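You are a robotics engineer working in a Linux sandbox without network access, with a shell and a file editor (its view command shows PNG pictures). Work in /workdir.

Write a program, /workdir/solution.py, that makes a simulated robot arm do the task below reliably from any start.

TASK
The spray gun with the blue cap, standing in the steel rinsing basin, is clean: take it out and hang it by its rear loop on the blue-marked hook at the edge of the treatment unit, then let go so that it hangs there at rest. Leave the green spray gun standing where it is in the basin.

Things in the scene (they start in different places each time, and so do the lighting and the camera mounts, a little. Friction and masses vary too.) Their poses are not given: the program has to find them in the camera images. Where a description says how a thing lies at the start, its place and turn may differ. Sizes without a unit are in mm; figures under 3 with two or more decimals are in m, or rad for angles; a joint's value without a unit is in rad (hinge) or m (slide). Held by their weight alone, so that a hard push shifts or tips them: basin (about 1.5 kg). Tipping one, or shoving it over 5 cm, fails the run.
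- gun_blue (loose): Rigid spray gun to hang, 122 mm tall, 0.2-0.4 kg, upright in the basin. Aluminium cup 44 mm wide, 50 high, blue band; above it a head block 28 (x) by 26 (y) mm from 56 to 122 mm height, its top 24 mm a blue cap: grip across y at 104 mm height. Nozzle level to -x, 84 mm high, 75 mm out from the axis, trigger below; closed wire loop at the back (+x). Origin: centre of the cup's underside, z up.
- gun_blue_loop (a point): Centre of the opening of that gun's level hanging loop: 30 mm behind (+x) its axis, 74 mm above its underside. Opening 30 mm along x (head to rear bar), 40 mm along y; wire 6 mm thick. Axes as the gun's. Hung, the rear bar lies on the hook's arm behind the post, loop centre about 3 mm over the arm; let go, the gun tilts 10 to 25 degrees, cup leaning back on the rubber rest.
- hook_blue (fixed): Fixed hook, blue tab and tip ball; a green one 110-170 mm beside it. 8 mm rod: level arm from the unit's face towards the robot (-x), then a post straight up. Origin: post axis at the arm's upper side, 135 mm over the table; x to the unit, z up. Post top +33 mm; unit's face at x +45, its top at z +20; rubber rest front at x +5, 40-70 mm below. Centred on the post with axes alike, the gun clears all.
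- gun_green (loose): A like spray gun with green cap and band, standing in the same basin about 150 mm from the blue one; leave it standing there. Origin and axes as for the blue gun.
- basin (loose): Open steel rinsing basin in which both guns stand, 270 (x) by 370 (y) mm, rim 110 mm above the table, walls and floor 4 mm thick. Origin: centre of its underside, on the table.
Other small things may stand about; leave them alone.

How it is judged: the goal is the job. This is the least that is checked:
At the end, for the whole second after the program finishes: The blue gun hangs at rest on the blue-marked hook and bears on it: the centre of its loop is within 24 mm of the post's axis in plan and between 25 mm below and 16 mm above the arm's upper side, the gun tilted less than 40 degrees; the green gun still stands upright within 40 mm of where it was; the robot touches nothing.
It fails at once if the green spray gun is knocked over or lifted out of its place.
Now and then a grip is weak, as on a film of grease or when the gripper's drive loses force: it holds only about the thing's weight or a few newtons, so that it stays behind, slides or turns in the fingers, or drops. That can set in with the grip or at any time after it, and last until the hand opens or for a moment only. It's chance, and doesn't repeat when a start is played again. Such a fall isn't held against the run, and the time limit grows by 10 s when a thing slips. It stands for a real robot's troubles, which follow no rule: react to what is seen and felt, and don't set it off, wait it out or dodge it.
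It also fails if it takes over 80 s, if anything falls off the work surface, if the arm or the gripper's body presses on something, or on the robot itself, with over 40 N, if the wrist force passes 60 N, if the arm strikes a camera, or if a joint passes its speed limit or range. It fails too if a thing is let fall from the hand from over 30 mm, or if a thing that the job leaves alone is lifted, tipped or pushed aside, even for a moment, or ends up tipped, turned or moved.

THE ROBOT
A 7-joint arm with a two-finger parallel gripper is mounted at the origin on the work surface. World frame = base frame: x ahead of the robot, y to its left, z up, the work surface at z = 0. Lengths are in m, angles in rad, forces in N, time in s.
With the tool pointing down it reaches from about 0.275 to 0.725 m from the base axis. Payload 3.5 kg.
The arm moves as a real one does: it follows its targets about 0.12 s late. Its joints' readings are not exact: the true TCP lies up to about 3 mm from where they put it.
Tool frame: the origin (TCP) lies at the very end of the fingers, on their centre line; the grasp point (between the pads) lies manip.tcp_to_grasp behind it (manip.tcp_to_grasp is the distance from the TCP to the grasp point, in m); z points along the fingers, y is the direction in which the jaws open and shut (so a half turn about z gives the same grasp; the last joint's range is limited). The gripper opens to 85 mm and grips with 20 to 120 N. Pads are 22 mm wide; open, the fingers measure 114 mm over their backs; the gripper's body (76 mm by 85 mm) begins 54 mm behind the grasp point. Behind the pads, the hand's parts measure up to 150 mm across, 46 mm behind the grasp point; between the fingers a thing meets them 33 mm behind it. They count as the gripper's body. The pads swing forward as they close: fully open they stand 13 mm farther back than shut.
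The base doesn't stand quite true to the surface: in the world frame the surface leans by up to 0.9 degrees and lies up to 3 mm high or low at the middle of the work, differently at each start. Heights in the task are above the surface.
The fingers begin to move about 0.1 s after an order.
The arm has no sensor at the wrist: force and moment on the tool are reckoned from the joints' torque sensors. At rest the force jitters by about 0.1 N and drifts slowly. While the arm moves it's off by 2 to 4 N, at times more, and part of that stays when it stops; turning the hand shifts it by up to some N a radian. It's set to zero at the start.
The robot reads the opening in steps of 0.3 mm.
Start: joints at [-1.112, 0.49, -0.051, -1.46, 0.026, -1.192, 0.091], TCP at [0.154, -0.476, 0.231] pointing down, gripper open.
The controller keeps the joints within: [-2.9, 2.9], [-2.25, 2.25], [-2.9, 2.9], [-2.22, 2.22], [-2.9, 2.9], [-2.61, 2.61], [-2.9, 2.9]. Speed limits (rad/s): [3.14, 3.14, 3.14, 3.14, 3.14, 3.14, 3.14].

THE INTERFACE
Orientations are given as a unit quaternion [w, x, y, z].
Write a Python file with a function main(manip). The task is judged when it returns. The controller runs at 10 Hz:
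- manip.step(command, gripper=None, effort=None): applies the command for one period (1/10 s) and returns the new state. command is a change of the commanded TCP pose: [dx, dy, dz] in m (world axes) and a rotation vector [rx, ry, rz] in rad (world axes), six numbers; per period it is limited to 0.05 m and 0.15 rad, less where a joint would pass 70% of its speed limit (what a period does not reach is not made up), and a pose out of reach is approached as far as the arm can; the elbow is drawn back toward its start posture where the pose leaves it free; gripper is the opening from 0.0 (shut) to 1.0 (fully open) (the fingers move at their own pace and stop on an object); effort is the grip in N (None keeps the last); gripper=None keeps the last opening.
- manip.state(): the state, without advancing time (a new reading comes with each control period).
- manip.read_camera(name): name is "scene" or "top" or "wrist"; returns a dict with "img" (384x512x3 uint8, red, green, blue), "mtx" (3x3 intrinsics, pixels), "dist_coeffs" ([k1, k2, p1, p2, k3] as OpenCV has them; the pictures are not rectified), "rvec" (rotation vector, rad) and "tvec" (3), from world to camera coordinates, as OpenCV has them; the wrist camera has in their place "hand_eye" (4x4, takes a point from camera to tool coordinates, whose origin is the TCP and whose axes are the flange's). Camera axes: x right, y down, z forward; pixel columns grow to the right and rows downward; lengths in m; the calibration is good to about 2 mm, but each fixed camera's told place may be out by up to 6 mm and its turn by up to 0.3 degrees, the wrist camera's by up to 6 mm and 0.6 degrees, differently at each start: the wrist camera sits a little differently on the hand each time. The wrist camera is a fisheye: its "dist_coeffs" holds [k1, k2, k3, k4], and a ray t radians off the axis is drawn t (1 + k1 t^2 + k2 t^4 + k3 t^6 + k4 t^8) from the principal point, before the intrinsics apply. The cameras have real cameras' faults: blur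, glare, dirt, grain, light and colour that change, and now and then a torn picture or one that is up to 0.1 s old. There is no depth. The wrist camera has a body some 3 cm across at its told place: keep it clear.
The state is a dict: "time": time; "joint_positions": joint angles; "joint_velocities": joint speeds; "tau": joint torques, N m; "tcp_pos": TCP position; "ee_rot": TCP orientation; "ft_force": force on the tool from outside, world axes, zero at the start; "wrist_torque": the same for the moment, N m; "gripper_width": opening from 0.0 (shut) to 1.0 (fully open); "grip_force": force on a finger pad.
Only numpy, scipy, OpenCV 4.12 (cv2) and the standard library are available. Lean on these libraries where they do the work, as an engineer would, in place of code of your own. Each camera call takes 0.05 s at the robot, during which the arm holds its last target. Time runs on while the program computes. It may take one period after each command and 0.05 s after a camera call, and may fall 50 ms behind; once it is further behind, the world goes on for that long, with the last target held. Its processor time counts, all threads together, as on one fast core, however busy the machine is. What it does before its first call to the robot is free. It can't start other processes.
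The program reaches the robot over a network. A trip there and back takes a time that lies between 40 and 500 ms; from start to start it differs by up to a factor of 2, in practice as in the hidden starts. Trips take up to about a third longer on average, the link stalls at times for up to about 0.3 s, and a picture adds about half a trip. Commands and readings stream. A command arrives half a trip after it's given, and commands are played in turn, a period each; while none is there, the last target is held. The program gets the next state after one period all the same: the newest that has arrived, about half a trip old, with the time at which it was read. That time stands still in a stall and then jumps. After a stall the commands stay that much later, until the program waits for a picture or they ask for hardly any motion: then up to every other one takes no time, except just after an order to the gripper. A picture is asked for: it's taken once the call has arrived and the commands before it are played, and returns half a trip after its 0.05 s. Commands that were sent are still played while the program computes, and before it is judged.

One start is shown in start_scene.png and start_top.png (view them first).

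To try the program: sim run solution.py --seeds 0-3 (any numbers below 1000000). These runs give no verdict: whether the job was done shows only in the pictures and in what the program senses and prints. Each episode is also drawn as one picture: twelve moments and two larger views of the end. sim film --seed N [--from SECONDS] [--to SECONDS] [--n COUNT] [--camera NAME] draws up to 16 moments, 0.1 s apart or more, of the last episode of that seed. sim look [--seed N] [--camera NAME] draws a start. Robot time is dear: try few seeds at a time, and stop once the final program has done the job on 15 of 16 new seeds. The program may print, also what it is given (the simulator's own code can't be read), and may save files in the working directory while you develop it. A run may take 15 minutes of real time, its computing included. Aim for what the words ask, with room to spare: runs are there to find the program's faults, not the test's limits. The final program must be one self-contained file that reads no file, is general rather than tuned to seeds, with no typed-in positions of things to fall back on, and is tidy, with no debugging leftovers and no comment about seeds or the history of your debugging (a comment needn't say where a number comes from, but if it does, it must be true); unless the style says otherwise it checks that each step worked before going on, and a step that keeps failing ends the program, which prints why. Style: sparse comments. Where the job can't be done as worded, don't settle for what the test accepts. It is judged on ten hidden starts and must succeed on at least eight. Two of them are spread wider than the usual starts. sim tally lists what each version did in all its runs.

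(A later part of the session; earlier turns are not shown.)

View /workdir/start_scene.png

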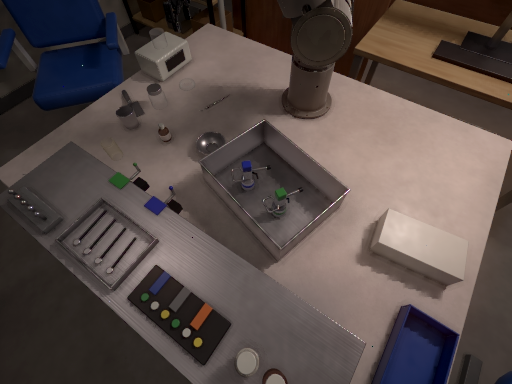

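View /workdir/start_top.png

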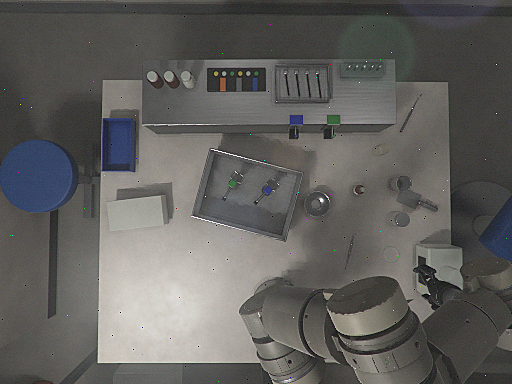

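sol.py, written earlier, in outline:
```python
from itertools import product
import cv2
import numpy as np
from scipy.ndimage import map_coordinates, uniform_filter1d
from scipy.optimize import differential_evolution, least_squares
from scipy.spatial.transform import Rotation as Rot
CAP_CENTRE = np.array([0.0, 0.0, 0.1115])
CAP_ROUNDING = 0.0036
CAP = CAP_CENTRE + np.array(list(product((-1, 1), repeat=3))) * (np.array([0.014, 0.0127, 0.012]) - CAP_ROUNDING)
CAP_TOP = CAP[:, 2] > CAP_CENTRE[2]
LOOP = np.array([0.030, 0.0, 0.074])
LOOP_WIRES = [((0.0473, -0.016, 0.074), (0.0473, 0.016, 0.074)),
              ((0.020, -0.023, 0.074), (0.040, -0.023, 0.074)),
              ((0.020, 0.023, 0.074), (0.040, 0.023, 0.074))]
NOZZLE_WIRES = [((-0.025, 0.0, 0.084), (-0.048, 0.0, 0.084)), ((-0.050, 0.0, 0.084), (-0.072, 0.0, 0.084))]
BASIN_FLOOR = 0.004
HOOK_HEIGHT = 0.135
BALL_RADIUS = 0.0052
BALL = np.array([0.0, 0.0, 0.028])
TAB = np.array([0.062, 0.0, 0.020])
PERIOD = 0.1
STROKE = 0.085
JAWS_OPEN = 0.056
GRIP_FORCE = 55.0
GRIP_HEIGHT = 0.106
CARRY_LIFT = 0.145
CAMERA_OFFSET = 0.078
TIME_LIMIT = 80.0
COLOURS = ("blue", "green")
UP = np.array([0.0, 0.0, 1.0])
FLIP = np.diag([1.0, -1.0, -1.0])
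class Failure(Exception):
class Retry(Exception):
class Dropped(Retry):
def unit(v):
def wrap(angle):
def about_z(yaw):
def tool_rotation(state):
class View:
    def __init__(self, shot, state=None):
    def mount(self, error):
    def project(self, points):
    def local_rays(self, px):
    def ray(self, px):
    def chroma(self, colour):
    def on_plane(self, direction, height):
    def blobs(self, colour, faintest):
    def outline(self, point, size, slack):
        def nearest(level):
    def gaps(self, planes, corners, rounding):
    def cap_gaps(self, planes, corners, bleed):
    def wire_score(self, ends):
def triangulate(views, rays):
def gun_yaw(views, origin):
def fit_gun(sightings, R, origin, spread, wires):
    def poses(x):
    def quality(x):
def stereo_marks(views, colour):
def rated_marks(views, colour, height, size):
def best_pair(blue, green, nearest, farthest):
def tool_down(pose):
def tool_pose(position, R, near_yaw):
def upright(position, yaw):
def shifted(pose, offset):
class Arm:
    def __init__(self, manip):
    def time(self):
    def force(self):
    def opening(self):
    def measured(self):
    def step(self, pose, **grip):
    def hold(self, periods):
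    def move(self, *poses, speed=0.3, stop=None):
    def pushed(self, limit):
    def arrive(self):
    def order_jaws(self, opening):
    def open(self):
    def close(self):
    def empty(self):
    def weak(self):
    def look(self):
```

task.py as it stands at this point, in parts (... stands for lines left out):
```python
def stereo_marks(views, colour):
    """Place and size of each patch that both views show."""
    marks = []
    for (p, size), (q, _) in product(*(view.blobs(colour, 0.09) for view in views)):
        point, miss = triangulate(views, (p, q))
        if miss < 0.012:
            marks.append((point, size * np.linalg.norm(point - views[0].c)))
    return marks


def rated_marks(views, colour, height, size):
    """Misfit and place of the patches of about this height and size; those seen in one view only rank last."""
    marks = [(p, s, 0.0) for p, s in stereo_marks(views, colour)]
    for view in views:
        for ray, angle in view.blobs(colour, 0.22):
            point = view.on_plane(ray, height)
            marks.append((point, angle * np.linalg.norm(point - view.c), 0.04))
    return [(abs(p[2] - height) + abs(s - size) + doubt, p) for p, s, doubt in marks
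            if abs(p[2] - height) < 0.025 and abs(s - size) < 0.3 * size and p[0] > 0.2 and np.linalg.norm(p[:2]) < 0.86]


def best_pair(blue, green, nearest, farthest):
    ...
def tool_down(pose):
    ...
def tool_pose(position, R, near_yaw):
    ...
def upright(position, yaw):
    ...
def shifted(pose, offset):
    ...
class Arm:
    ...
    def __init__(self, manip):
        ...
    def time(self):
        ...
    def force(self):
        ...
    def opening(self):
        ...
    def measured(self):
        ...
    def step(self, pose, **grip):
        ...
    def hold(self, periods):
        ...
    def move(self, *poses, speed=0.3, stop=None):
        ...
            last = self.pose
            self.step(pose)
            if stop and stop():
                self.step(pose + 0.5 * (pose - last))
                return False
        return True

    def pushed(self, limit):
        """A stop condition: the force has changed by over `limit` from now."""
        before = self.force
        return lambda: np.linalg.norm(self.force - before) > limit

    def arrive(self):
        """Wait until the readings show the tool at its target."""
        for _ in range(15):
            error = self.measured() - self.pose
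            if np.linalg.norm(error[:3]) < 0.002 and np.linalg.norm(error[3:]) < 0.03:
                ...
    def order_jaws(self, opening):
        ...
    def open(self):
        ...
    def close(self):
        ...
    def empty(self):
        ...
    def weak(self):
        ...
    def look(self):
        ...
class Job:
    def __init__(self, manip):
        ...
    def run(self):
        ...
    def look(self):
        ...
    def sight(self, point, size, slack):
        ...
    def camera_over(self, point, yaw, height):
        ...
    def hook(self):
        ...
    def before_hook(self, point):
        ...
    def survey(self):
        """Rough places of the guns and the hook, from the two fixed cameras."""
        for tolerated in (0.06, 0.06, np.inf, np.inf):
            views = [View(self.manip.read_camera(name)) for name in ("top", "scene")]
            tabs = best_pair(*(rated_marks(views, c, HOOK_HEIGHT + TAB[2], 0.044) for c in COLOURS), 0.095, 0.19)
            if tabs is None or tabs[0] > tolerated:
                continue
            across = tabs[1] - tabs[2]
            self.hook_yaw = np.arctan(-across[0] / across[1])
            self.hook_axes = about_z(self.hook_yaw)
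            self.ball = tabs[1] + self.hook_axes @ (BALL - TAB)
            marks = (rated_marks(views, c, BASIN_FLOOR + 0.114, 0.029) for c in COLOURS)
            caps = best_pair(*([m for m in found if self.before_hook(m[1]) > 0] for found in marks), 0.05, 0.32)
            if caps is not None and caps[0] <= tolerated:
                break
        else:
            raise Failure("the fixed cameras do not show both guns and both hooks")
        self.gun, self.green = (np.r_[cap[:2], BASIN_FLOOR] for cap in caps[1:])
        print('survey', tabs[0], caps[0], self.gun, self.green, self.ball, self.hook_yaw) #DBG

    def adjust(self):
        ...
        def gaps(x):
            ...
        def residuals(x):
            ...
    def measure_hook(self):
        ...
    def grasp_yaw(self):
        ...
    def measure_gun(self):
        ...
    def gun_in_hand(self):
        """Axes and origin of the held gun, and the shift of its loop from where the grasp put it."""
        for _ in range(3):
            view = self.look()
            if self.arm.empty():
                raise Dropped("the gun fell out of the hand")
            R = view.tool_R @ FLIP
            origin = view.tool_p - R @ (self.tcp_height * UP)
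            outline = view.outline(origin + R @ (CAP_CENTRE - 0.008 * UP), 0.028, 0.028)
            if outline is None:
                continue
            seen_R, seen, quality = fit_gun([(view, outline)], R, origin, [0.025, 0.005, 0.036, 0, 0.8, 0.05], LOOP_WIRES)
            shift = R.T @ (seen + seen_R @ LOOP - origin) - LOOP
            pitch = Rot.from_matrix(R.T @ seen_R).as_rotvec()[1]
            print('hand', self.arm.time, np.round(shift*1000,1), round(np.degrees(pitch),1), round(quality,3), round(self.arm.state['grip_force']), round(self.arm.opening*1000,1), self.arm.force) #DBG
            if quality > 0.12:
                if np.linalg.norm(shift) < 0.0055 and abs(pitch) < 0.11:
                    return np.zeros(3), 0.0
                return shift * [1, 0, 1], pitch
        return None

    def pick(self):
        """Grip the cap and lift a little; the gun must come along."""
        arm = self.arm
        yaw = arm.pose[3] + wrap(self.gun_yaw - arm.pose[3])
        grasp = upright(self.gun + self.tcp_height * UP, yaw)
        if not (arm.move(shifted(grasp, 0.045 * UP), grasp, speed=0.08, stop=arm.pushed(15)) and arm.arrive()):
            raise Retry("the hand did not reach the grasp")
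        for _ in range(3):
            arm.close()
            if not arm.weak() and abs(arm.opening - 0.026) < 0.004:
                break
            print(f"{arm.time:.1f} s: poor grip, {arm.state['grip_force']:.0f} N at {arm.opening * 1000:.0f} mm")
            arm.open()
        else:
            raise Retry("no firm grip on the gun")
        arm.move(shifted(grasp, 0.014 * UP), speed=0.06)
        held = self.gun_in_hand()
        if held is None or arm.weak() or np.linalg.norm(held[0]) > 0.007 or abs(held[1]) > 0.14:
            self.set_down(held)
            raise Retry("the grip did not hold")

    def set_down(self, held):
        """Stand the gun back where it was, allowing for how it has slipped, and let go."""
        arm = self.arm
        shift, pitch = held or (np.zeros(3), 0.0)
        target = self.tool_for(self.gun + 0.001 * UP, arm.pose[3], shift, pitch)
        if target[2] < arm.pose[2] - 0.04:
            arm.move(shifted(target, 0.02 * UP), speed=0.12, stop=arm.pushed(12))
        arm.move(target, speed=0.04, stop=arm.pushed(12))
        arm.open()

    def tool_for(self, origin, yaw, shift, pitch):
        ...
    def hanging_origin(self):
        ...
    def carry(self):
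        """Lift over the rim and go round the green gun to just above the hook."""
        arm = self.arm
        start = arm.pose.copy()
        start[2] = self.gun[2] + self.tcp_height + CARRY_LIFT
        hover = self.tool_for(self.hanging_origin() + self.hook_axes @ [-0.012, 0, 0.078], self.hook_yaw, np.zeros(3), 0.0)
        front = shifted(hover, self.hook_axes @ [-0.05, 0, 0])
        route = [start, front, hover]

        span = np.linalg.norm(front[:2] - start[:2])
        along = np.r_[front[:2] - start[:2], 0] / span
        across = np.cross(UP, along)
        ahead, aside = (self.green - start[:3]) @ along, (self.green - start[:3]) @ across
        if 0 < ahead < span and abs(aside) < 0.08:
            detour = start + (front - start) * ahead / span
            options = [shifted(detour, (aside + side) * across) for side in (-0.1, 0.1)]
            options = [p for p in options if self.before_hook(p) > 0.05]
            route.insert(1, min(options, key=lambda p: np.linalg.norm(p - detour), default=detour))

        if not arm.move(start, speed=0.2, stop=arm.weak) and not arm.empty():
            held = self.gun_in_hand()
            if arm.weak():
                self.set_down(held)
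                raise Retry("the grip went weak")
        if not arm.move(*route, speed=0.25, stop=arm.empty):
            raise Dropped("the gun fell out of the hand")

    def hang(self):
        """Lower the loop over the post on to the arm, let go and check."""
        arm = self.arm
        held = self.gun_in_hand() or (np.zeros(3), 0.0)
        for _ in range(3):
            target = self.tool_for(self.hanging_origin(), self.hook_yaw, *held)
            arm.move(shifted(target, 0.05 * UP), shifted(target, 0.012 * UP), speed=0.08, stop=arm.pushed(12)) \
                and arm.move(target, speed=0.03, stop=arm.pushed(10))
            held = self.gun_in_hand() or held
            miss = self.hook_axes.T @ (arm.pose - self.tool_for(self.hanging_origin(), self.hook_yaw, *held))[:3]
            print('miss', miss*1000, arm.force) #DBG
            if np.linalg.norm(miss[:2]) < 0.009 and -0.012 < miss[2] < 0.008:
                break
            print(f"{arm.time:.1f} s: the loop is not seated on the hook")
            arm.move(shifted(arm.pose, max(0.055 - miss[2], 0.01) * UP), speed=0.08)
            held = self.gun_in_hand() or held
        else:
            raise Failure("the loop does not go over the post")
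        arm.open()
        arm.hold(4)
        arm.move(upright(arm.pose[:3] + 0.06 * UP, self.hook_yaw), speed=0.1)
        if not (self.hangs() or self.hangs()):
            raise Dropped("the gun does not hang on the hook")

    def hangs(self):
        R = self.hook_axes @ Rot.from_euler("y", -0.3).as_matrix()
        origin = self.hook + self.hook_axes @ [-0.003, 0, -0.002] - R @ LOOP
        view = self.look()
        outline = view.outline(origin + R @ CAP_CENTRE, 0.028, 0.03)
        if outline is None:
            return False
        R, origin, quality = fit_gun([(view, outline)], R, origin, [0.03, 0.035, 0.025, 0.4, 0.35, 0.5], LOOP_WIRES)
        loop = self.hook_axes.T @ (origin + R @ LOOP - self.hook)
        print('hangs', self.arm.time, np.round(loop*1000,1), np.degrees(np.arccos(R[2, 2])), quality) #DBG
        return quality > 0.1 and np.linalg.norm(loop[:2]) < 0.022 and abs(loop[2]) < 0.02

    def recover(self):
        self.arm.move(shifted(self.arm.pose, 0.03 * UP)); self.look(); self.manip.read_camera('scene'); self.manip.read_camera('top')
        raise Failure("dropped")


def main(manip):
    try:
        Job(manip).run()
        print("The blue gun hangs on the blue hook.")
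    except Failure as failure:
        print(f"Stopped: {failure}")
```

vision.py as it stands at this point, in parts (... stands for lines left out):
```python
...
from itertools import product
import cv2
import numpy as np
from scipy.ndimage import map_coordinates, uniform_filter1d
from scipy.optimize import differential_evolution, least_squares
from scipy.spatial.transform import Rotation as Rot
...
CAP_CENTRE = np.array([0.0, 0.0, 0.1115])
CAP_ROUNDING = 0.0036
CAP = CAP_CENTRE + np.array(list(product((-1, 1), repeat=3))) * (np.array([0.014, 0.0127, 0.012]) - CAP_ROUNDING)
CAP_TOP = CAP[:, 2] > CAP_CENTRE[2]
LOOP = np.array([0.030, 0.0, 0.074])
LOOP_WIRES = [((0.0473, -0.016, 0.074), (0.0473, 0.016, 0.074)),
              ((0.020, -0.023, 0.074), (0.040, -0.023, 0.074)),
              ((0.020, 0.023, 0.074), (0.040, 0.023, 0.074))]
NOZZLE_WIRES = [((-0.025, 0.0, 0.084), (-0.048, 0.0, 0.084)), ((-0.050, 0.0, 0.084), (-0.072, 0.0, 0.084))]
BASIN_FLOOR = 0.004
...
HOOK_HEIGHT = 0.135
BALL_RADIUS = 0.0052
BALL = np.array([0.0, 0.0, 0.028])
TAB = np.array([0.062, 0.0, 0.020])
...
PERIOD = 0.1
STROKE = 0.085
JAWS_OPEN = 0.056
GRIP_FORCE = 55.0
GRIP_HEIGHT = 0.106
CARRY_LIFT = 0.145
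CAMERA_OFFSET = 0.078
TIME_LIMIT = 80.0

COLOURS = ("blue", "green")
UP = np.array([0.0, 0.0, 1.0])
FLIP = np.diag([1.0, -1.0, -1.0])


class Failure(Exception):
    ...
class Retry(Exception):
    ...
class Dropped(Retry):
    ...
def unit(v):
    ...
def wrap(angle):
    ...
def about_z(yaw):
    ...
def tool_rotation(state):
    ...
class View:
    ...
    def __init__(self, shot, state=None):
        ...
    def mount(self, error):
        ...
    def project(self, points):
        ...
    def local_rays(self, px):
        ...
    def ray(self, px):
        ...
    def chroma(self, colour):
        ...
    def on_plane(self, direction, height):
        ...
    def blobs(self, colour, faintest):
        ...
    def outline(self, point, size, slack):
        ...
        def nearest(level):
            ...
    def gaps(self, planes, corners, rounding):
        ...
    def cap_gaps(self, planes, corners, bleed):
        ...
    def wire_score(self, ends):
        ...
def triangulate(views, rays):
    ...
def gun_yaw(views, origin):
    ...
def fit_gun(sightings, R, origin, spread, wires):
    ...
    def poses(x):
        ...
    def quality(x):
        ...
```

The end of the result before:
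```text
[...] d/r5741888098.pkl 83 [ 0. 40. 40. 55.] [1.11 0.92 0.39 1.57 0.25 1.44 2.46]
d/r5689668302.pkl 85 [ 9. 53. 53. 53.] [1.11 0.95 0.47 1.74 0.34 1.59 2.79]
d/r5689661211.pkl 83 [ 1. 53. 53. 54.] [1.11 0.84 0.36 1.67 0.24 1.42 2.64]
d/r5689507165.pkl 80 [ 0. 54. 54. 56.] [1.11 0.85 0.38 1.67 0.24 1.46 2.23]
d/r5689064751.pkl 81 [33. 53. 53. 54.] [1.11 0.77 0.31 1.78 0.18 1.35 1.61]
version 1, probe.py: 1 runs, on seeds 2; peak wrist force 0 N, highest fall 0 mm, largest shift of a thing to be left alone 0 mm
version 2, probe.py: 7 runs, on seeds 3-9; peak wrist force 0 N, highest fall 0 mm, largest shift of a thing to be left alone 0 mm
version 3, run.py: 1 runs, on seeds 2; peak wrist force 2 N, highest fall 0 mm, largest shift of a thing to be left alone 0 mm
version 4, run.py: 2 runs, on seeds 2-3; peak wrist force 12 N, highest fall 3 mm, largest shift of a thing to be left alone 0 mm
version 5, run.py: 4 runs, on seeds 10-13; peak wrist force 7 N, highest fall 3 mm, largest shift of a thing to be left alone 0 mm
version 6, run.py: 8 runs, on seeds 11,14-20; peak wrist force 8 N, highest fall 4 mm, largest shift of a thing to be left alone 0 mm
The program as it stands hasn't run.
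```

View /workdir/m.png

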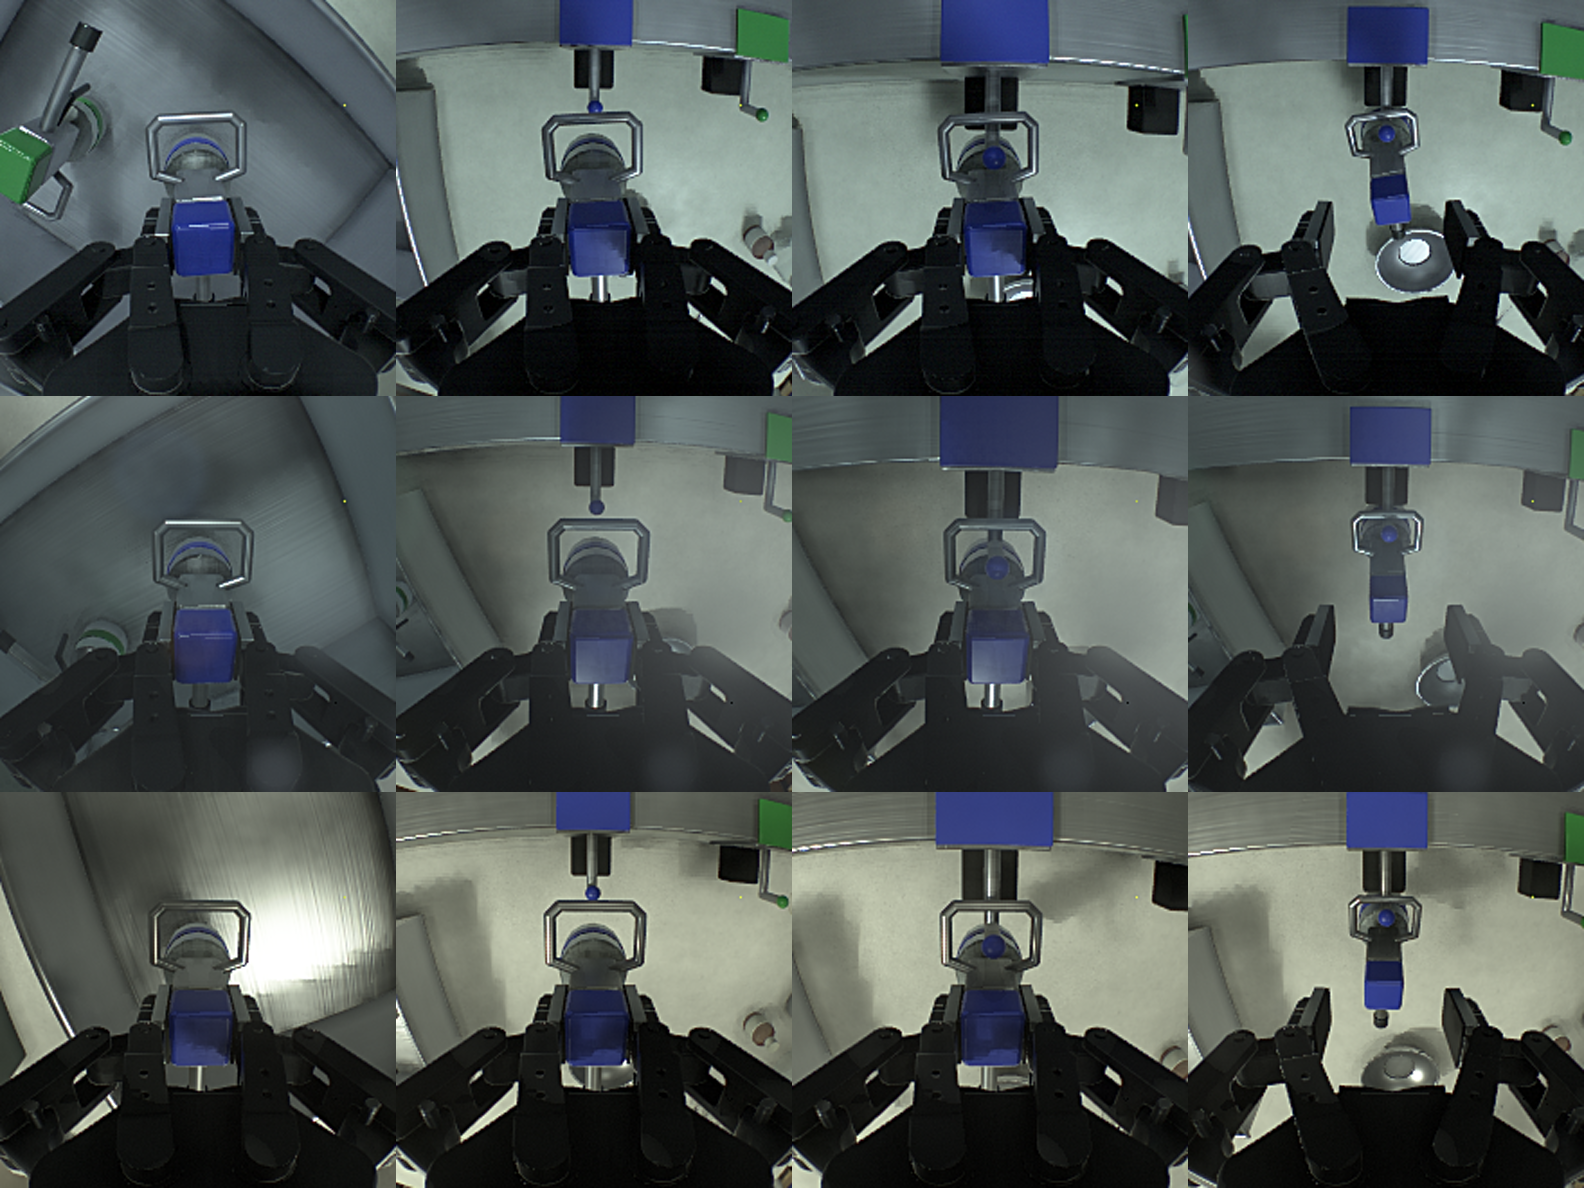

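```bash
cd /workdir; python3 - <<'E'
s=open('task.py').read()
s=s.replace("np.linalg.norm(shift) < 0.0055 and abs(pitch) < 0.11","np.linalg.norm(shift) < 0.0055 and abs(pitch) < 0.2")
s=s.replace("np.linalg.norm(held[0]) > 0.007 or abs(held[1]) > 0.14","np.linalg.norm(held[0]) > 0.007 or abs(held[1]) > 0.2")
a=s.index("    def recover("); b=s.index("def main(")
s=s[:a]+'''    def find_cap(self):
        """The blue cap nearest to where the gun was lost, from two high wrist pictures."""
        arm = self.arm
        lost = np.array(arm.state["tcp_pos"])
        arm.order_jaws(JAWS_OPEN)
        arm.move(upright(np.r_[arm.pose[:2], max(arm.pose[2], 0.23)], arm.pose[3]), speed=0.2)
        yaw = np.arctan2(lost[1], lost[0])
        views = []
        for offset in ([0, 0.06, 0], [0, -0.06, 0], [-0.09, 0.0, 0], [-0.06, 0.12, 0]):
            arm.move(self.camera_over(lost + about_z(yaw) @ offset, yaw, 0.24))
            views.append(self.look())
            caps = [p for other in views[:-1] for p, size in stereo_marks([views[-1], other], "blue")
                    if 0.022 < size < 0.04 and -0.01 < p[2] < 0.19 and self.before_hook(p) > -0.045]
            print('caps', caps) #DBG
            if caps:
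                return min(caps, key=lambda p: np.linalg.norm(p[:2] - lost[:2]))
        raise Failure("the gun is nowhere to be seen")

    def recover(self):
        """Find a lost gun and get it ready for another grasp; True if it has landed on its hook."""
        cap = self.find_cap()
        if np.linalg.norm(cap - self.ball) < 0.08:
            self.arm.move(self.camera_over(self.hook, self.hook_yaw, self.ball[2] + 0.055))
            if self.hangs():
                return True
        if abs(cap[2] - 0.118) > 0.02:
            self.arm.move(self.camera_over(cap, self.arm.pose[3], 0.17)); self.look()
            raise Failure("lying")
        self.floor = BASIN_FLOOR / 2
        self.gun = np.r_[cap[:2], self.floor]
        return False


'''+s[b:]
open('task.py','w').write(s)
E
cat > inj.py <<'E'

_step = _Rec.step
def _inj(s, c, **k):
    import os
    if not hasattr(s, 'n'): s.n = 0; s.done = False; s.fake = 0; s.trig = TRIG[int(s.shots[0][1]['img'].sum()) % len(TRIG)]; print('inject', s.trig)
    st = s.m.state()
    if not s.done and st['grip_force'] > 30 or s.n: s.n += 1
    when, length = s.trig
    if s.n == when: k = dict(gripper=0.335); s.fake = 1; print('INJECT', st['time'], st['tcp_pos'])
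    elif s.fake and 'gripper' in k: s.fake = 0; s.n = 0; s.done = True
    elif s.n == when + length: k = dict(gripper=0.0); s.fake = 0; s.n = 0; s.done = True
    return _step(s, c, **k)
_Rec.step = _inj
E
(cat vision.py task.py rec.py inj.py; echo "TRIG=[(20,3),(26,3),(32,3),(37,3)]") > run.py; sim run run.py --seeds 21-24 | grep -v adj
```

```text
seed 21: ran (46.79 s, 0.44 s of it while the program computed)
  peaks (forces smoothed over 0.04 s; joint_speed as a share of its limit): {'wrist_N': 6.75, 'joint_speed': 0.44}
  printed:
    d/r5877027851.pkl
    survey 0.03887681460018041 0.03172914047724883 [0.452 0.051 0.004] [0.429 0.229 0.004] [ 0.67  -0.052  0.182] -0.063711669912152
    inject (26, 3)
    yaw 11.7917 -1.2915436464758034 0.3621204926965882
    yaw 14.5 -1.2915436464758034 0.35179987639601656
    hand 19.0667 [ 0.8 -0.   2. ] 1.3 0.525 54 25.2 [ 1.184 -0.783 -2.04 ]
    INJECT 20.4333 [0.445 0.045 0.206]
    21.6 s: the gun fell out of the hand
    caps []
    caps [array([0.453, 0.043, 0.12 ])]
    yaw 28.4167 -0.4712388980384681 0.3494878000018138
    yaw 30.3667 -0.45378560551852587 0.3178655436941617
    hand 34.8083 [ 0.4 -0.   1.4] 2.6 0.468 54 25.2 [ 0.402  1.029 -2.523]
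    hand 38.4667 [-0.2  0.5  0.8] 2.6 0.483 54 25.2 [ 0.396  0.653 -2.52 ]
    hand 41.775 [0.4 0.4 1.4] 2.7 0.487 54 25.2 [ 0.739 -0.036  0.097]
    miss [0.024 0.138 0.227] [ 0.739 -0.036  0.097]
    hangs 45.1917 [-11.7   0.4  -6.5] 16.126973452518424 0.3494392965899251
    The blue gun hangs on the blue hook.
seed 22: ran (30.24 s, 0.16 s of it while the program computed)
  peaks (forces smoothed over 0.04 s; joint_speed as a share of its limit): {'wrist_N': 5.68, 'joint_speed': 0.49}
  printed:
    d/r5877536727.pkl
    survey 0.012349177359292238 0.008768617843767024 [0.443 0.156 0.004] [0.383 0.3   0.004] [ 0.655 -0.108  0.158] 0.021688950476423892
    inject (32, 3)
    yaw 11.1833 2.7750735106709836 0.28973649107579125
    yaw 14.6083 2.7750735106709836 0.30979814719608867
    hand 18.9 [ 0.4 -0.5  0.8] 1.0 0.38 54 25.2 [ 1.672  1.91  -2.332]
    INJECT 20.9083 [0.45  0.145 0.235]
    22.0 s: the gun fell out of the hand
    caps []
    caps [array([0.395, 0.202, 0.033])]
    Stopped: lying
seed 23: ran (29.87 s, 0.12 s of it while the program computed)
  peaks (forces smoothed over 0.04 s; joint_speed as a share of its limit): {'wrist_N': 4.3, 'joint_speed': 0.42}
  printed:
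    d/r5877028006.pkl
    survey 0.005630146434270393 0.005401060295527345 [0.526 0.343 0.004] [0.556 0.187 0.004] [ 0.649 -0.217  0.165] -0.06723224435750168
    inject (32, 3)
    yaw 12.0 0.8203047484373349 0.30158363642160924
    yaw 13.8833 0.8203047484373349 0.30280120837286595
    hand 18.4833 [-0.3  0.6  0.4] 4.2 0.454 54 25.2 [-6.897  2.412 -3.934]
    INJECT 20.5083 [0.518 0.331 0.235]
    21.6 s: the gun fell out of the hand
    caps []
    caps [array([0.449, 0.197, 0.071])]
    Stopped: lying
seed 24: ran (29.58 s, 0.09 s of it while the program computed)
  peaks (forces smoothed over 0.04 s; joint_speed as a share of its limit): {'wrist_N': 5.56, 'joint_speed': 0.43}
  printed:
    d/r5877405713.pkl
    survey 0.0026985773808786556 0.008390653080197964 [0.439 0.243 0.004] [0.489 0.082 0.004] [ 0.637 -0.253  0.163] 0.0021566061828645054
    inject (32, 3)
    yaw 11.3833 1.7802358370342164 0.29392358874843916
    yaw 13.8917 1.7802358370342164 0.2698479792661154
    hand 18.2167 [0.5 0.5 0.2] 1.6 0.415 53 25.5 [ 1.174  0.214 -4.305]
    INJECT 20.0917 [0.435 0.217 0.237]
    21.1 s: the gun fell out of the hand
    caps []
    caps [array([0.391, 0.138, 0.074])]
    Stopped: lying
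seed 21 drawn, picture: /workdir/pics/film_27_21.png
seed 22 drawn, picture: /workdir/pics/film_27_22.png
seed 23 drawn, picture: /workdir/pics/film_27_23.png
seed 24 drawn, picture: /workdir/pics/film_27_24.png
4 run
```

```bash
cd /workdir; python3 -c "
import pickle,numpy as np,cv2
rows=[]
for f in ('d/r5877536727.pkl','d/r5877028006.pkl','d/r5877405713.pkl'):
  d=pickle.load(open(f,'rb')); rows.append(np.hstack([c['img'][:,:,::-1] for n,c,s in d['shots'][-4:]][0::1][:2]+[d['shots'][-1][1]['img'][:,:,::-1]]))
cv2.imwrite('m.png',np.vstack(rows))"
```

View /workdir/m.png

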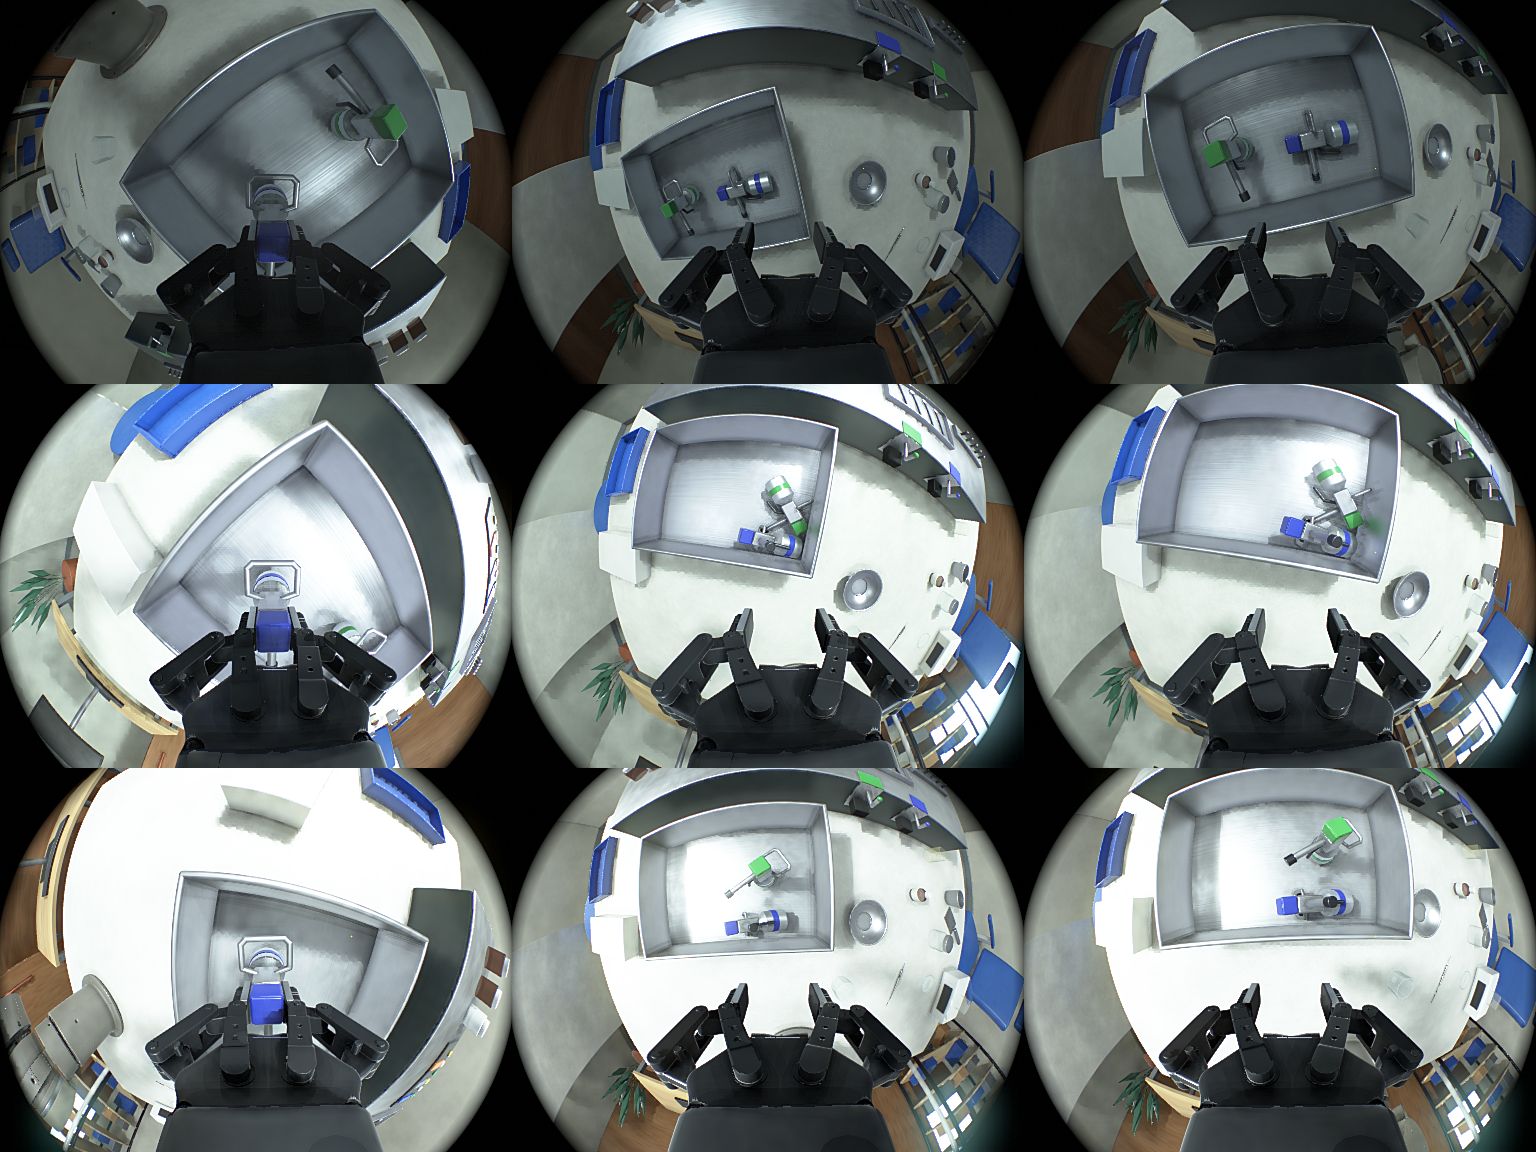

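```bash
cd /workdir; cat vision.py task.py > sol.py; cat > v2.py <<'E'
import pickle
from sol import *
np.set_printoptions(precision=3,suppress=True,linewidth=200)
for f in ('d/r5877536727.pkl','d/r5877028006.pkl','d/r5877405713.pkl'):
  d=pickle.load(open(f,'rb')); V=[View(c,s) for n,c,s in d['shots'][2:]]; print(len(V),[v.c for v in V[-4:]])
  for a,b in ((-3,-4),(-2,-3),(-2,-4)): print(stereo_marks([V[a],V[b]],'blue'))
E
python3 v2.py
```

```text
9 [array([0.371, 0.178, 0.246]), array([0.506, 0.082, 0.382]), array([ 0.51 , -0.038,  0.382]), array([0.395, 0.207, 0.312])]
[(array([ 0.54 , -0.435,  0.014]), np.float64(0.041491229125858384)), (array([ 0.425, -0.145,  0.008]), np.float64(0.09057917927068429)), (array([ 0.447, -0.065,  0.148]), np.float64(0.057528225692481234)), (array([0.432, 0.16 , 0.151]), np.float64(0.01746787786394365)), (array([0.403, 0.046, 0.2  ]), np.float64(0.0058160698611048655)), (array([0.401, 0.053, 0.203]), np.float64(0.005051213620336644)), (array([-0.736, -1.298, -0.094]), np.float64(0.14077686595596267)), (array([-0.871, -1.151, -0.077]), np.float64(0.07380866238250997))]
[(array([ 0.719, -0.106,  0.153]), np.float64(0.03943280761626658)), (array([0.558, 0.04 , 0.338]), np.float64(0.00422682307405212)), (array([0.55 , 0.036, 0.338]), np.float64(0.00393565475382111)), (array([ 0.658, -0.107,  0.16 ]), np.float64(0.00951111321162757)), (array([ 0.431, -0.13 ,  0.032]), np.float64(0.07901981576321472)), (array([0.562, 0.015, 0.576]), np.float64(0.04435913326685919)), (array([0.502, 0.   , 0.327]), np.float64(0.0036616597268686437)), (array([0.483, 0.025, 0.289]), np.float64(0.006268786009385956)), (array([0.392, 0.201, 0.031]), np.float64(0.02400382385453287)), (array([0.535, 0.056, 0.455]), np.float64(0.009985185703453558)), (array([0.559, 0.101, 0.484]), np.float64(0.014729492945288804)), (array([0.558, 0.096, 0.48 ]), np.float64(0.014196079037125631)), (array([-0.929, -2.079, -0.082]), np.float64(0.2793326413115988)), (array([0.856, 0.462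, 0.504]), np.float64(0.06815594783493935)), (array([0.742, 0.292, 0.458]), np.float64(0.04506935092321556)), (array([ 0.273, -0.274,  0.299]), np.float64(0.027392478058941697)), (array([-0.765, -1.327, -0.101]), np.float64(0.14919352893008983)), (array([0.461, 0.014, 0.376]), np.float64(0.0018661190988086345)), (array([0.454, 0.023, 0.374]), np.float64(0.0021802183923406056)), (array([0.448, 0.029, 0.374]), np.float64(0.00239390901435104)), (array([0.445, 0.028, 0.39 ]), np.float64(0.0024419006960044406)), (array([ 0.37 , -0.123,  0.347]), np.float64(0.008880929905883336))]
[(array([ 0.425, -0.135,  0.014]), np.float64(0.08322237526202697)), (array([ 0.452, -0.103,  0.138]), np.float64(0.055392229660040176)), (array([ 0.387, -0.416,  0.095]), np.float64(0.04030358932739632)), (array([-0.744, -1.308, -0.095]), np.float64(0.146889912302735)), (array([0.272, 0.205, 0.396]), np.float64(0.00888976640317521))]
9 [array([0.575, 0.405, 0.248]), array([0.473, 0.142, 0.382]), array([0.492, 0.024, 0.381]), array([0.448, 0.201, 0.312])]
[(array([ 0.431,  0.223, -0.08 ]), np.float64(0.040695463288533636)), (array([ 0.505, -0.486,  0.05 ]), np.float64(0.04492676347703189))]
[(array([ 0.634, -0.021,  0.213]), np.float64(0.011729565511359145)), (array([0.545, 0.003, 0.304]), np.float64(0.005002173635910079)), (array([ 0.651, -0.216,  0.174]), np.float64(0.010770012976921376)), (array([ 0.588, -0.107,  0.236]), np.float64(0.00509078158593144)), (array([ 0.439,  0.228, -0.115]), np.float64(0.014411520348337035)), (array([0.483, 0.045, 0.33 ]), np.float64(0.0014883331042634877)), (array([0.447, 0.195, 0.076]), np.float64(0.02593433426188304)), (array([0.481, 0.051, 0.333]), np.float64(0.0040980649654272835)), (array([0.477, 0.038, 0.327]), np.float64(0.005740692285731827)), (array([0.444, 0.057, 0.247]), np.float64(0.014545397292833266)), (array([0.529, 0.19 , 0.473]), np.float64(0.012571546766991426)), (array([0.471, 0.032, 0.329]), np.float64(0.0020907158850728184)), (array([0.421,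 0.044, 0.239]), np.float64(0.0059205975917303475)), (array([0.374, 0.047, 0.197]), np.float64(0.00810511201837555)), (array([0.437, 0.079, 0.362]), np.float64(0.0034966843174974818)), (array([0.43 , 0.086, 0.358]), np.float64(0.003979118690605713)), (array([-0.887, -1.986, -0.044]), np.float64(0.26706271055551156)), (array([ 0.215, -0.268,  0.293]), np.float64(0.024326423938905755)), (array([-0.828, -1.388, -0.092]), np.float64(0.11748205720752049))]
[(array([ 0.441,  0.251, -0.031]), np.float64(0.034851585049547364)), (array([1.286, 0.888, 0.669]), np.float64(0.07128838772549523))]
9 [array([0.42 , 0.313, 0.249]), array([0.426, 0.056, 0.381]), array([ 0.424, -0.063,  0.382]), array([0.39 , 0.142, 0.312])]
[(array([0.454, 0.372, 0.27 ]), np.float64(0.020888188627575827)), (array([0.455, 0.387, 0.267]), np.float64(0.021830748354157842)), (array([0.298, 0.166, 0.207]), np.float64(0.010530566326876774)), (array([0.309, 0.158, 0.211]), np.float64(0.009984837472073231)), (array([0.323, 0.147, 0.225]), np.float64(0.009033099839841434)), (array([0.329, 0.139, 0.245]), np.float64(0.008081827010964495)), (array([-0.864, -1.96 , -0.12 ]), np.float64(0.25958321103554644)), (array([-0.753, -1.309, -0.144]), np.float64(0.13213072458159153)), (array([ 0.082, -0.333,  0.235]), np.float64(0.03794845692670549)), (array([0.288, 0.187, 0.3  ]), np.float64(0.004836578447273809)), (array([ 0.175, -0.142,  0.244]), np.float64(0.00811627095324298)), (array([-0.905, -1.172, -0.131]), np.float64(0.08865110076723597)), (array([ 0.116, -0.24 ,  0.251]), np.float64(0.02109068888529361))]
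[(array([ 0.645, -0.254,  0.16 ]), np.float64(0.011344360719660926)), (array([ 0.411, -0.045,  0.408]), np.float64(0.001051708055314678)), (array([0.396, 0.142, 0.073]), np.float64(0.023083465252615003)), (array([ 0.422, -0.092,  0.428]), np.float64(0.00340740050060509)), (array([ 0.42 , -0.042,  0.35 ]), np.float64(0.0023951885685390144)), (array([ 0.427, -0.067,  0.415]), np.float64(0.0010815528940629024)), (array([ 0.413, -0.055,  0.348]), np.float64(0.0011613066333087607)), (array([ 0.409, -0.078,  0.346]), np.float64(0.0010194210257555133)), (array([ 0.499, -0.006,  0.482]), np.float64(0.003415599232447099)), (array([-0.929, -2.079, -0.153]), np.float64(0.2752587720245352)), (array([0.741, 0.416, 0.515]), np.float64(0.06533548059342963)), (array([0.473, 0.013, 0.406]), np.float64(0.01040150958330197)), (array([0.569, 0.162, 0.449]), np.float64(0.030588712718106568)), (array([0.633, 0.247, 0.463]), np.float64(0.04236727341355192)), (array([0.471, 0.005, 0.395]), np.float64(0.009234961751355844)), (array([ 0.382, -0.014,  0.363]), np.float64(0.002615240486036162)), (array([ 0.375, -0.004,  0.358]), np.float64(0.003129261648005003)), (array([0.365, 0.009, 0.35 ]), np.float64(0.0038001217472778967)), (array([0.369, 0.002, 0.357]), np.float64(0.003452222041466734)), (array([ 0.21 , -0.289,  0.291]), np.float64(0.024847931799052935)), (array([-0.813, -1.382, -0.174]), np.float64(0.1449808100036281)), (array([0.484, 0.003, 0.413]), np.float64(0.0072529902360816845)), (array([ 0.479, -0.006,  0.398]), np.float64(0.006224107857021904)), (array([0.469, 0.017, 0.398]), np.float64(0.005072012389044321)), (array([0.469, 0.009, 0.389]), np.float64(0.0046082704707775465)), (array([ 0.266, -0.194,  0.32 ]), np.float64(0.007612027436209604)), (array([ 0.491, -0.004,  0.415]), np.float64(0.00340892679442054)), (array([-0.873, -1.141, -0.114]), np.float64(0.06247818363725905)), (array([ 0.486, -0.013,  0.399]), np.float64(0.0029048434599779735)), (array([ 0.382, -0.012,  0.369]),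 np.float64(0.0017681239455675179)), (array([ 0.375, -0.002,  0.366]), np.float64(0.0020949846495720305)), (array([0.367, 0.011, 0.361]), np.float64(0.0024968889434736513)), (array([0.369, 0.004, 0.366]), np.float64(0.0023127168898969303)), (array([-0.88 ,  1.477,  0.152]), np.float64(0.053080192554975564))]
[(array([-0.902, -2.024, -0.131]), np.float64(0.2682179300028638)), (array([-0.773, -1.336, -0.152]), np.float64(0.1400490935203598)), (array([1.242, 1.243, 0.495]), np.float64(0.08375891955481406)), (array([-0.908, -1.172, -0.128]), np.float64(0.06420429808106017)), (array([ 0.053, -0.372,  0.24 ]), np.float64(0.01787574001494455))]
```

```bash
cd /workdir; python3 - <<'E'
s=open('vision.py').read()
s=s.replace("TIME_LIMIT = 80.0\n","")
open('vision.py','w').write(s)
s=open('task.py').read()
def rep(a,b):
    global s
    assert a in s,a
    s=s.replace(a,b)
rep("if miss < 0.012:","if miss < 0.015:")
rep("abs(p[2] - height) < 0.025","abs(p[2] - height) < 0.033")
rep("< 0.86]","< 0.92]")
rep('''            self.ball = tabs[1] + self.hook_axes @ (BALL - TAB)
''','''            self.ball = np.r_[tabs[1][:2], HOOK_HEIGHT + TAB[2]] + self.hook_axes @ (BALL - TAB)
''')
rep('''    def pushed(self, limit):
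        """A stop condition: the force has changed by over `limit` from now."""
        before = self.force
        return lambda: np.linalg.norm(self.force - before) > limit
''','''    def guard(self, limit):
        """A stop condition: the force changes by over `limit` from now, or the fingers shut on nothing."""
        before = self.force
        return lambda: np.linalg.norm(self.force - before) > limit or self.empty()
''')
s=s.replace("arm.pushed(","arm.guard(")
rep('''        """Axes and origin of the held gun, and the shift of its loop from where the grasp put it."""''',
    '''        """The shift of the held gun's loop and the gun's pitch since the grasp; None if it cannot be made out."""''')
rep("                    return np.zeros(3), 0.0\n","                    return NO_SLIP\n")
s=s.replace("(np.zeros(3), 0.0)","NO_SLIP").replace("self.hook_yaw, np.zeros(3), 0.0)","self.hook_yaw, *NO_SLIP)")
rep('''        held = self.gun_in_hand()
        if held is None or arm.weak() or np.linalg.norm(held[0]) > 0.007 or abs(held[1]) > 0.2:
            self.set_down(held)
            raise Retry("the grip did not hold")
''','''        self.check_grip()

    def check_grip(self):
        """While the gun is still over its place: put it back if the grip is weak or has slipped."""
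        held = self.gun_in_hand()
        if held is None or self.arm.weak() or np.linalg.norm(held[0]) > 0.007 or abs(held[1]) > 0.2:
            self.set_down(held)
            raise Retry("the grip did not hold")
''')
rep('''        if not arm.move(start, speed=0.2, stop=arm.weak) and not arm.empty():
            held = self.gun_in_hand()
            if arm.weak():
                self.set_down(held)
                raise Retry("the grip went weak")
''','''        if not arm.move(start, speed=0.2, stop=arm.weak):
            self.check_grip()
''')
rep("abs(aside) < 0.08","abs(aside) < 0.11")
rep("for side in (-0.1, 0.1)]","for side in (-0.125, 0.125)]")
rep("if self.before_hook(p) > 0.05]","if self.before_hook(p) > 0.07 and np.linalg.norm(p[:2]) > 0.3]")
rep('''            arm.move(shifted(target, 0.05 * UP), shifted(target, 0.012 * UP), speed=0.08, stop=arm.guard(12)) \\
                and arm.move(target, speed=0.03, stop=arm.guard(10))
''','''            if arm.move(shifted(target, 0.05 * UP), shifted(target, 0.012 * UP), speed=0.08, stop=arm.guard(12)):
                arm.move(target, speed=0.03, stop=arm.guard(10))
''')
rep("if not (self.hangs() or self.hangs()):","if not self.hangs():")
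a=s.index("    def hangs("); b=s.index("    def find_cap(")
s=s[:a]+'''    def hangs(self):
        """Whether two pictures in a row show the gun at rest with its loop round the post."""
        R = self.hook_axes @ Rot.from_euler("y", -0.35).as_matrix()
        origin = self.hook + self.hook_axes @ [-0.008, 0, -0.004] - R @ LOOP
        last = None
        for _ in range(5):
            sighting = self.sight(origin + R @ CAP_CENTRE, 0.028, 0.03)
            if sighting is None:
                return False
            view, outline = sighting
            if last is not None: print('moved', np.linalg.norm(outline - last, axis=1).mean() * view.K[0, 0]) #DBG
            if last is not None and np.linalg.norm(outline - last, axis=1).mean() * view.K[0, 0] < 0.7:
                seen_R, seen, quality = fit_gun([sighting], R, origin, [0.025, 0.035, 0.025, 0.4, 0.35, 0.5], LOOP_WIRES)
                loop = seen + seen_R @ LOOP - self.hook
                print('hangs', self.arm.time, np.round(loop*1000,1), np.degrees(np.arccos(seen_R[2, 2])), quality) #DBG
                if quality > 0.1 and np.linalg.norm(loop[:2]) < 0.022 and -0.02 < loop[2] < 0.012:
                    return True
            last = outline
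        return False

'''+s[b:]
rep('"""The blue cap nearest to where the gun was lost, from two high wrist pictures."""','"""The blue cap, from high wrist pictures taken round where the gun was lost."""')
rep('''                    if 0.022 < size < 0.04 and -0.01 < p[2] < 0.19 and self.before_hook(p) > -0.045]''',
'''                    if 0.019 < size < 0.04 and -0.01 < p[2] < 0.19 and self.before_hook(p) > -0.04
                    and np.linalg.norm(p[:2] - lost[:2]) < 0.35]''')
rep("return min(caps, key=lambda p: np.linalg.norm(p[:2] - lost[:2]))","return max(caps, key=lambda p: p[2])")
rep('''            self.arm.move(self.camera_over(cap, self.arm.pose[3], 0.17)); self.look()
            raise Failure("lying")
''','''            raise Failure("the gun has fallen over, and it can only be picked up standing")
        if self.before_hook(cap) < 0.05:
            raise Failure("the gun stands too close to the unit to be picked up")
''')
rep('"""Find a lost gun and get it ready for another grasp; True if it has landed on its hook."""','"""Find a lost gun for another grasp; True if it has landed on its hook."""')
rep("self.arm.move(self.camera_over(self.hook, self.hook_yaw, self.ball[2] + 0.055))","self.arm.move(self.camera_over(self.hook + [0.03, 0, 0], self.hook_yaw, self.ball[2] + 0.05))")
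open('task.py','w').write(s)
s=open('vision.py').read()
s=s.replace('COLOURS =','NO_SLIP = (np.zeros(3), 0.0)\nCOLOURS =')
open('vision.py','w').write(s)
E
cat > inj.py <<'E'

_step = _Rec.step
def _inj(s, c, **k):
    if not hasattr(s, 'n'): s.n = 0; s.phase = 0
    st = s.m.state()
    if s.phase == 0 and (st['grip_force'] > 30 or s.n): s.n += 1
    if s.phase == 0 and s.n and WHEN(s.n, st):
        k = dict(gripper=WIDTH); s.phase = 1; s.n = 0; print('INJECT', st['time'], st['tcp_pos'])
    elif s.phase == 1:
        s.n += 1
        if 'gripper' in k: s.phase = 2
        elif s.n == LEN: k = dict(gripper=0.0); s.phase = 2
    return _step(s, c, **k)
_Rec.step = _inj
E
t(){ (cat vision.py task.py rec.py inj.py; echo "$2") > run$1.py; sim run run$1.py --seeds $1 | grep -v "adj\|survey"; }
t 25 "WHEN=lambda n,s:n==4; WIDTH=.335; LEN=6"
t 26 "WHEN=lambda n,s:s['tcp_pos'][0]>.57 and s['tcp_pos'][1]<0 and s['tcp_pos'][2]<.215; WIDTH=.335; LEN=3"
t 27 "WHEN=lambda n,s:n==32; WIDTH=.312; LEN=1"
t 28 "WHEN=lambda n,s:n==19; WIDTH=.335; LEN=2"
```

```text
seed 25: ran (38.14 s, 0.26 s of it while the program computed)
  peaks (forces smoothed over 0.04 s; joint_speed as a share of its limit): {'wrist_N': 7.57, 'joint_speed': 0.44}
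  printed:
    d/r6079344933.pkl
    yaw 10.0167 -2.3387411976724017 0.3869895896203926
    yaw 13.225 -2.356194490192345 0.34912246377292444
    INJECT 15.725 [0.54  0.083 0.093]
    hand 17.125 [ -0.1  -0.2 -14.8] 1.2 0.476 54 24.7 [-0.923  1.089  1.811]
    18.2 s: the grip did not hold
    yaw 19.9417 -2.3212879051524578 0.3541780800559553
    yaw 21.4417 -2.3212879051524578 0.33581862999882667
    hand 25.3 [ 1.1 -0.5  2.9] 1.9 0.51 54 25.2 [-0.557  1.611 -3.308]
    hand 29.7333 [-1.1 -0.7  0.5] 3.5 0.429 54 25.2 [-1.675 -1.125 -2.22 ]
    hand 32.7833 [ 0.  -0.6  1.1] 1.5 0.437 54 25.2 [-2.18   0.414 -1.132]
    miss [ 0.119  0.359 -0.474] [-2.18   0.414 -1.132]
    moved 0.1665089729834901
    hangs 36.6333 [-11.5   2.3  -6.3] 17.76694492942629 0.2589906589186865
    The blue gun hangs on the blue hook.
seed 25 drawn, picture: /workdir/pics/film_28_25.png
1 run
seed 26: ran (45.92 s, 0.49 s of it while the program computed)
  peaks (forces smoothed over 0.04 s; joint_speed as a share of its limit): {'wrist_N': 45.48, 'joint_speed': 0.5}
  printed:
    d/r6143856599.pkl
    yaw 11.5833 -1.7278759594743862 0.19695427936292012
    yaw 14.9083 -1.7627825445142724 0.1984822642713624
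    hand 19.35 [ -1.   -0.4 -14.4] 1.1 0.33 8 25.8 [ 1.128  1.488 -2.291]
    20.7 s: the grip did not hold
    yaw 22.85 -1.7802358370342164 0.22081450212118495
    yaw 24.6 -1.8151424220741026 0.20134757141212517
    hand 29.075 [-1.2  0.6 -0.2] 2.6 0.328 53 25.5 [ 0.636  2.317 -3.359]
    hand 33.475 [ 1.6 -0.4  2. ] -2.3 0.302 53 25.5 [ 0.239  0.271 -3.457]
    INJECT 34.5667 [ 0.628 -0.116  0.213]
    36.8 s: the gun fell out of the hand
    caps []
    caps [array([ 0.613, -0.105,  0.153])]
    moved 0.2108975076740157
    hangs 44.3333 [-12.2  11.7  -8.6] 22.344429126839106 0.2536350747511279
    The blue gun hangs on the blue hook.
seed 26 drawn, picture: /workdir/pics/film_29_26.png
1 run
seed 27: stopped at 35.44 s: the force at the wrist passed 60 N (35.44 s, 0.11 s of it while the program computed)
  peaks (forces smoothed over 0.04 s; joint_speed as a share of its limit): {'wrist_N': 62.03, 'joint_speed': 0.47}
  printed:
    d/r6241697474.pkl
    yaw 12.3583 2.426007660272118 0.23343136953775812
    yaw 15.2833 2.443460952792061 0.268181766786223
    hand 19.75 [-1.   1.3 -0.3] 3.3 0.423 54 25.2 [-5.275  2.114 -3.161]
    INJECT 21.675 [0.424 0.284 0.237]
    22.7 s: the gun fell out of the hand
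    caps []
    caps [array([0.424, 0.105, 0.001]), array([0.422, 0.111, 0.112])]
    yaw 29.3917 2.111848394913139 0.005362763863066458
    yaw 32.325 2.146754979953025 0.05487501049536932
    yaw 33.95 2.164208272472969 0.07687031233220504
seed 27 drawn, picture: /workdir/pics/film_30_27.png
1 run
seed 28: ran (28.36 s, 0.18 s of it while the program computed)
  peaks (forces smoothed over 0.04 s; joint_speed as a share of its limit): {'wrist_N': 4.4, 'joint_speed': 0.49}
  printed:
    d/r6314147060.pkl
    yaw 12.4833 2.356194490192345 0.1787986436888487
    yaw 15.3583 2.356194490192345 0.22343610127188346
    hand 19.85 [-2.8  1.4 -2.3] 3.9 0.276 55 25.2 [-1.956  0.709 -3.899]
    INJECT 20.475 [0.376 0.26  0.105]
    21.7 s: the gun fell out of the hand
    caps []
    caps [array([0.32 , 0.12 , 0.026])]
    Stopped: the gun has fallen over, and it can only be picked up standing
seed 28 drawn, picture: /workdir/pics/film_31_28.png
1 run
```

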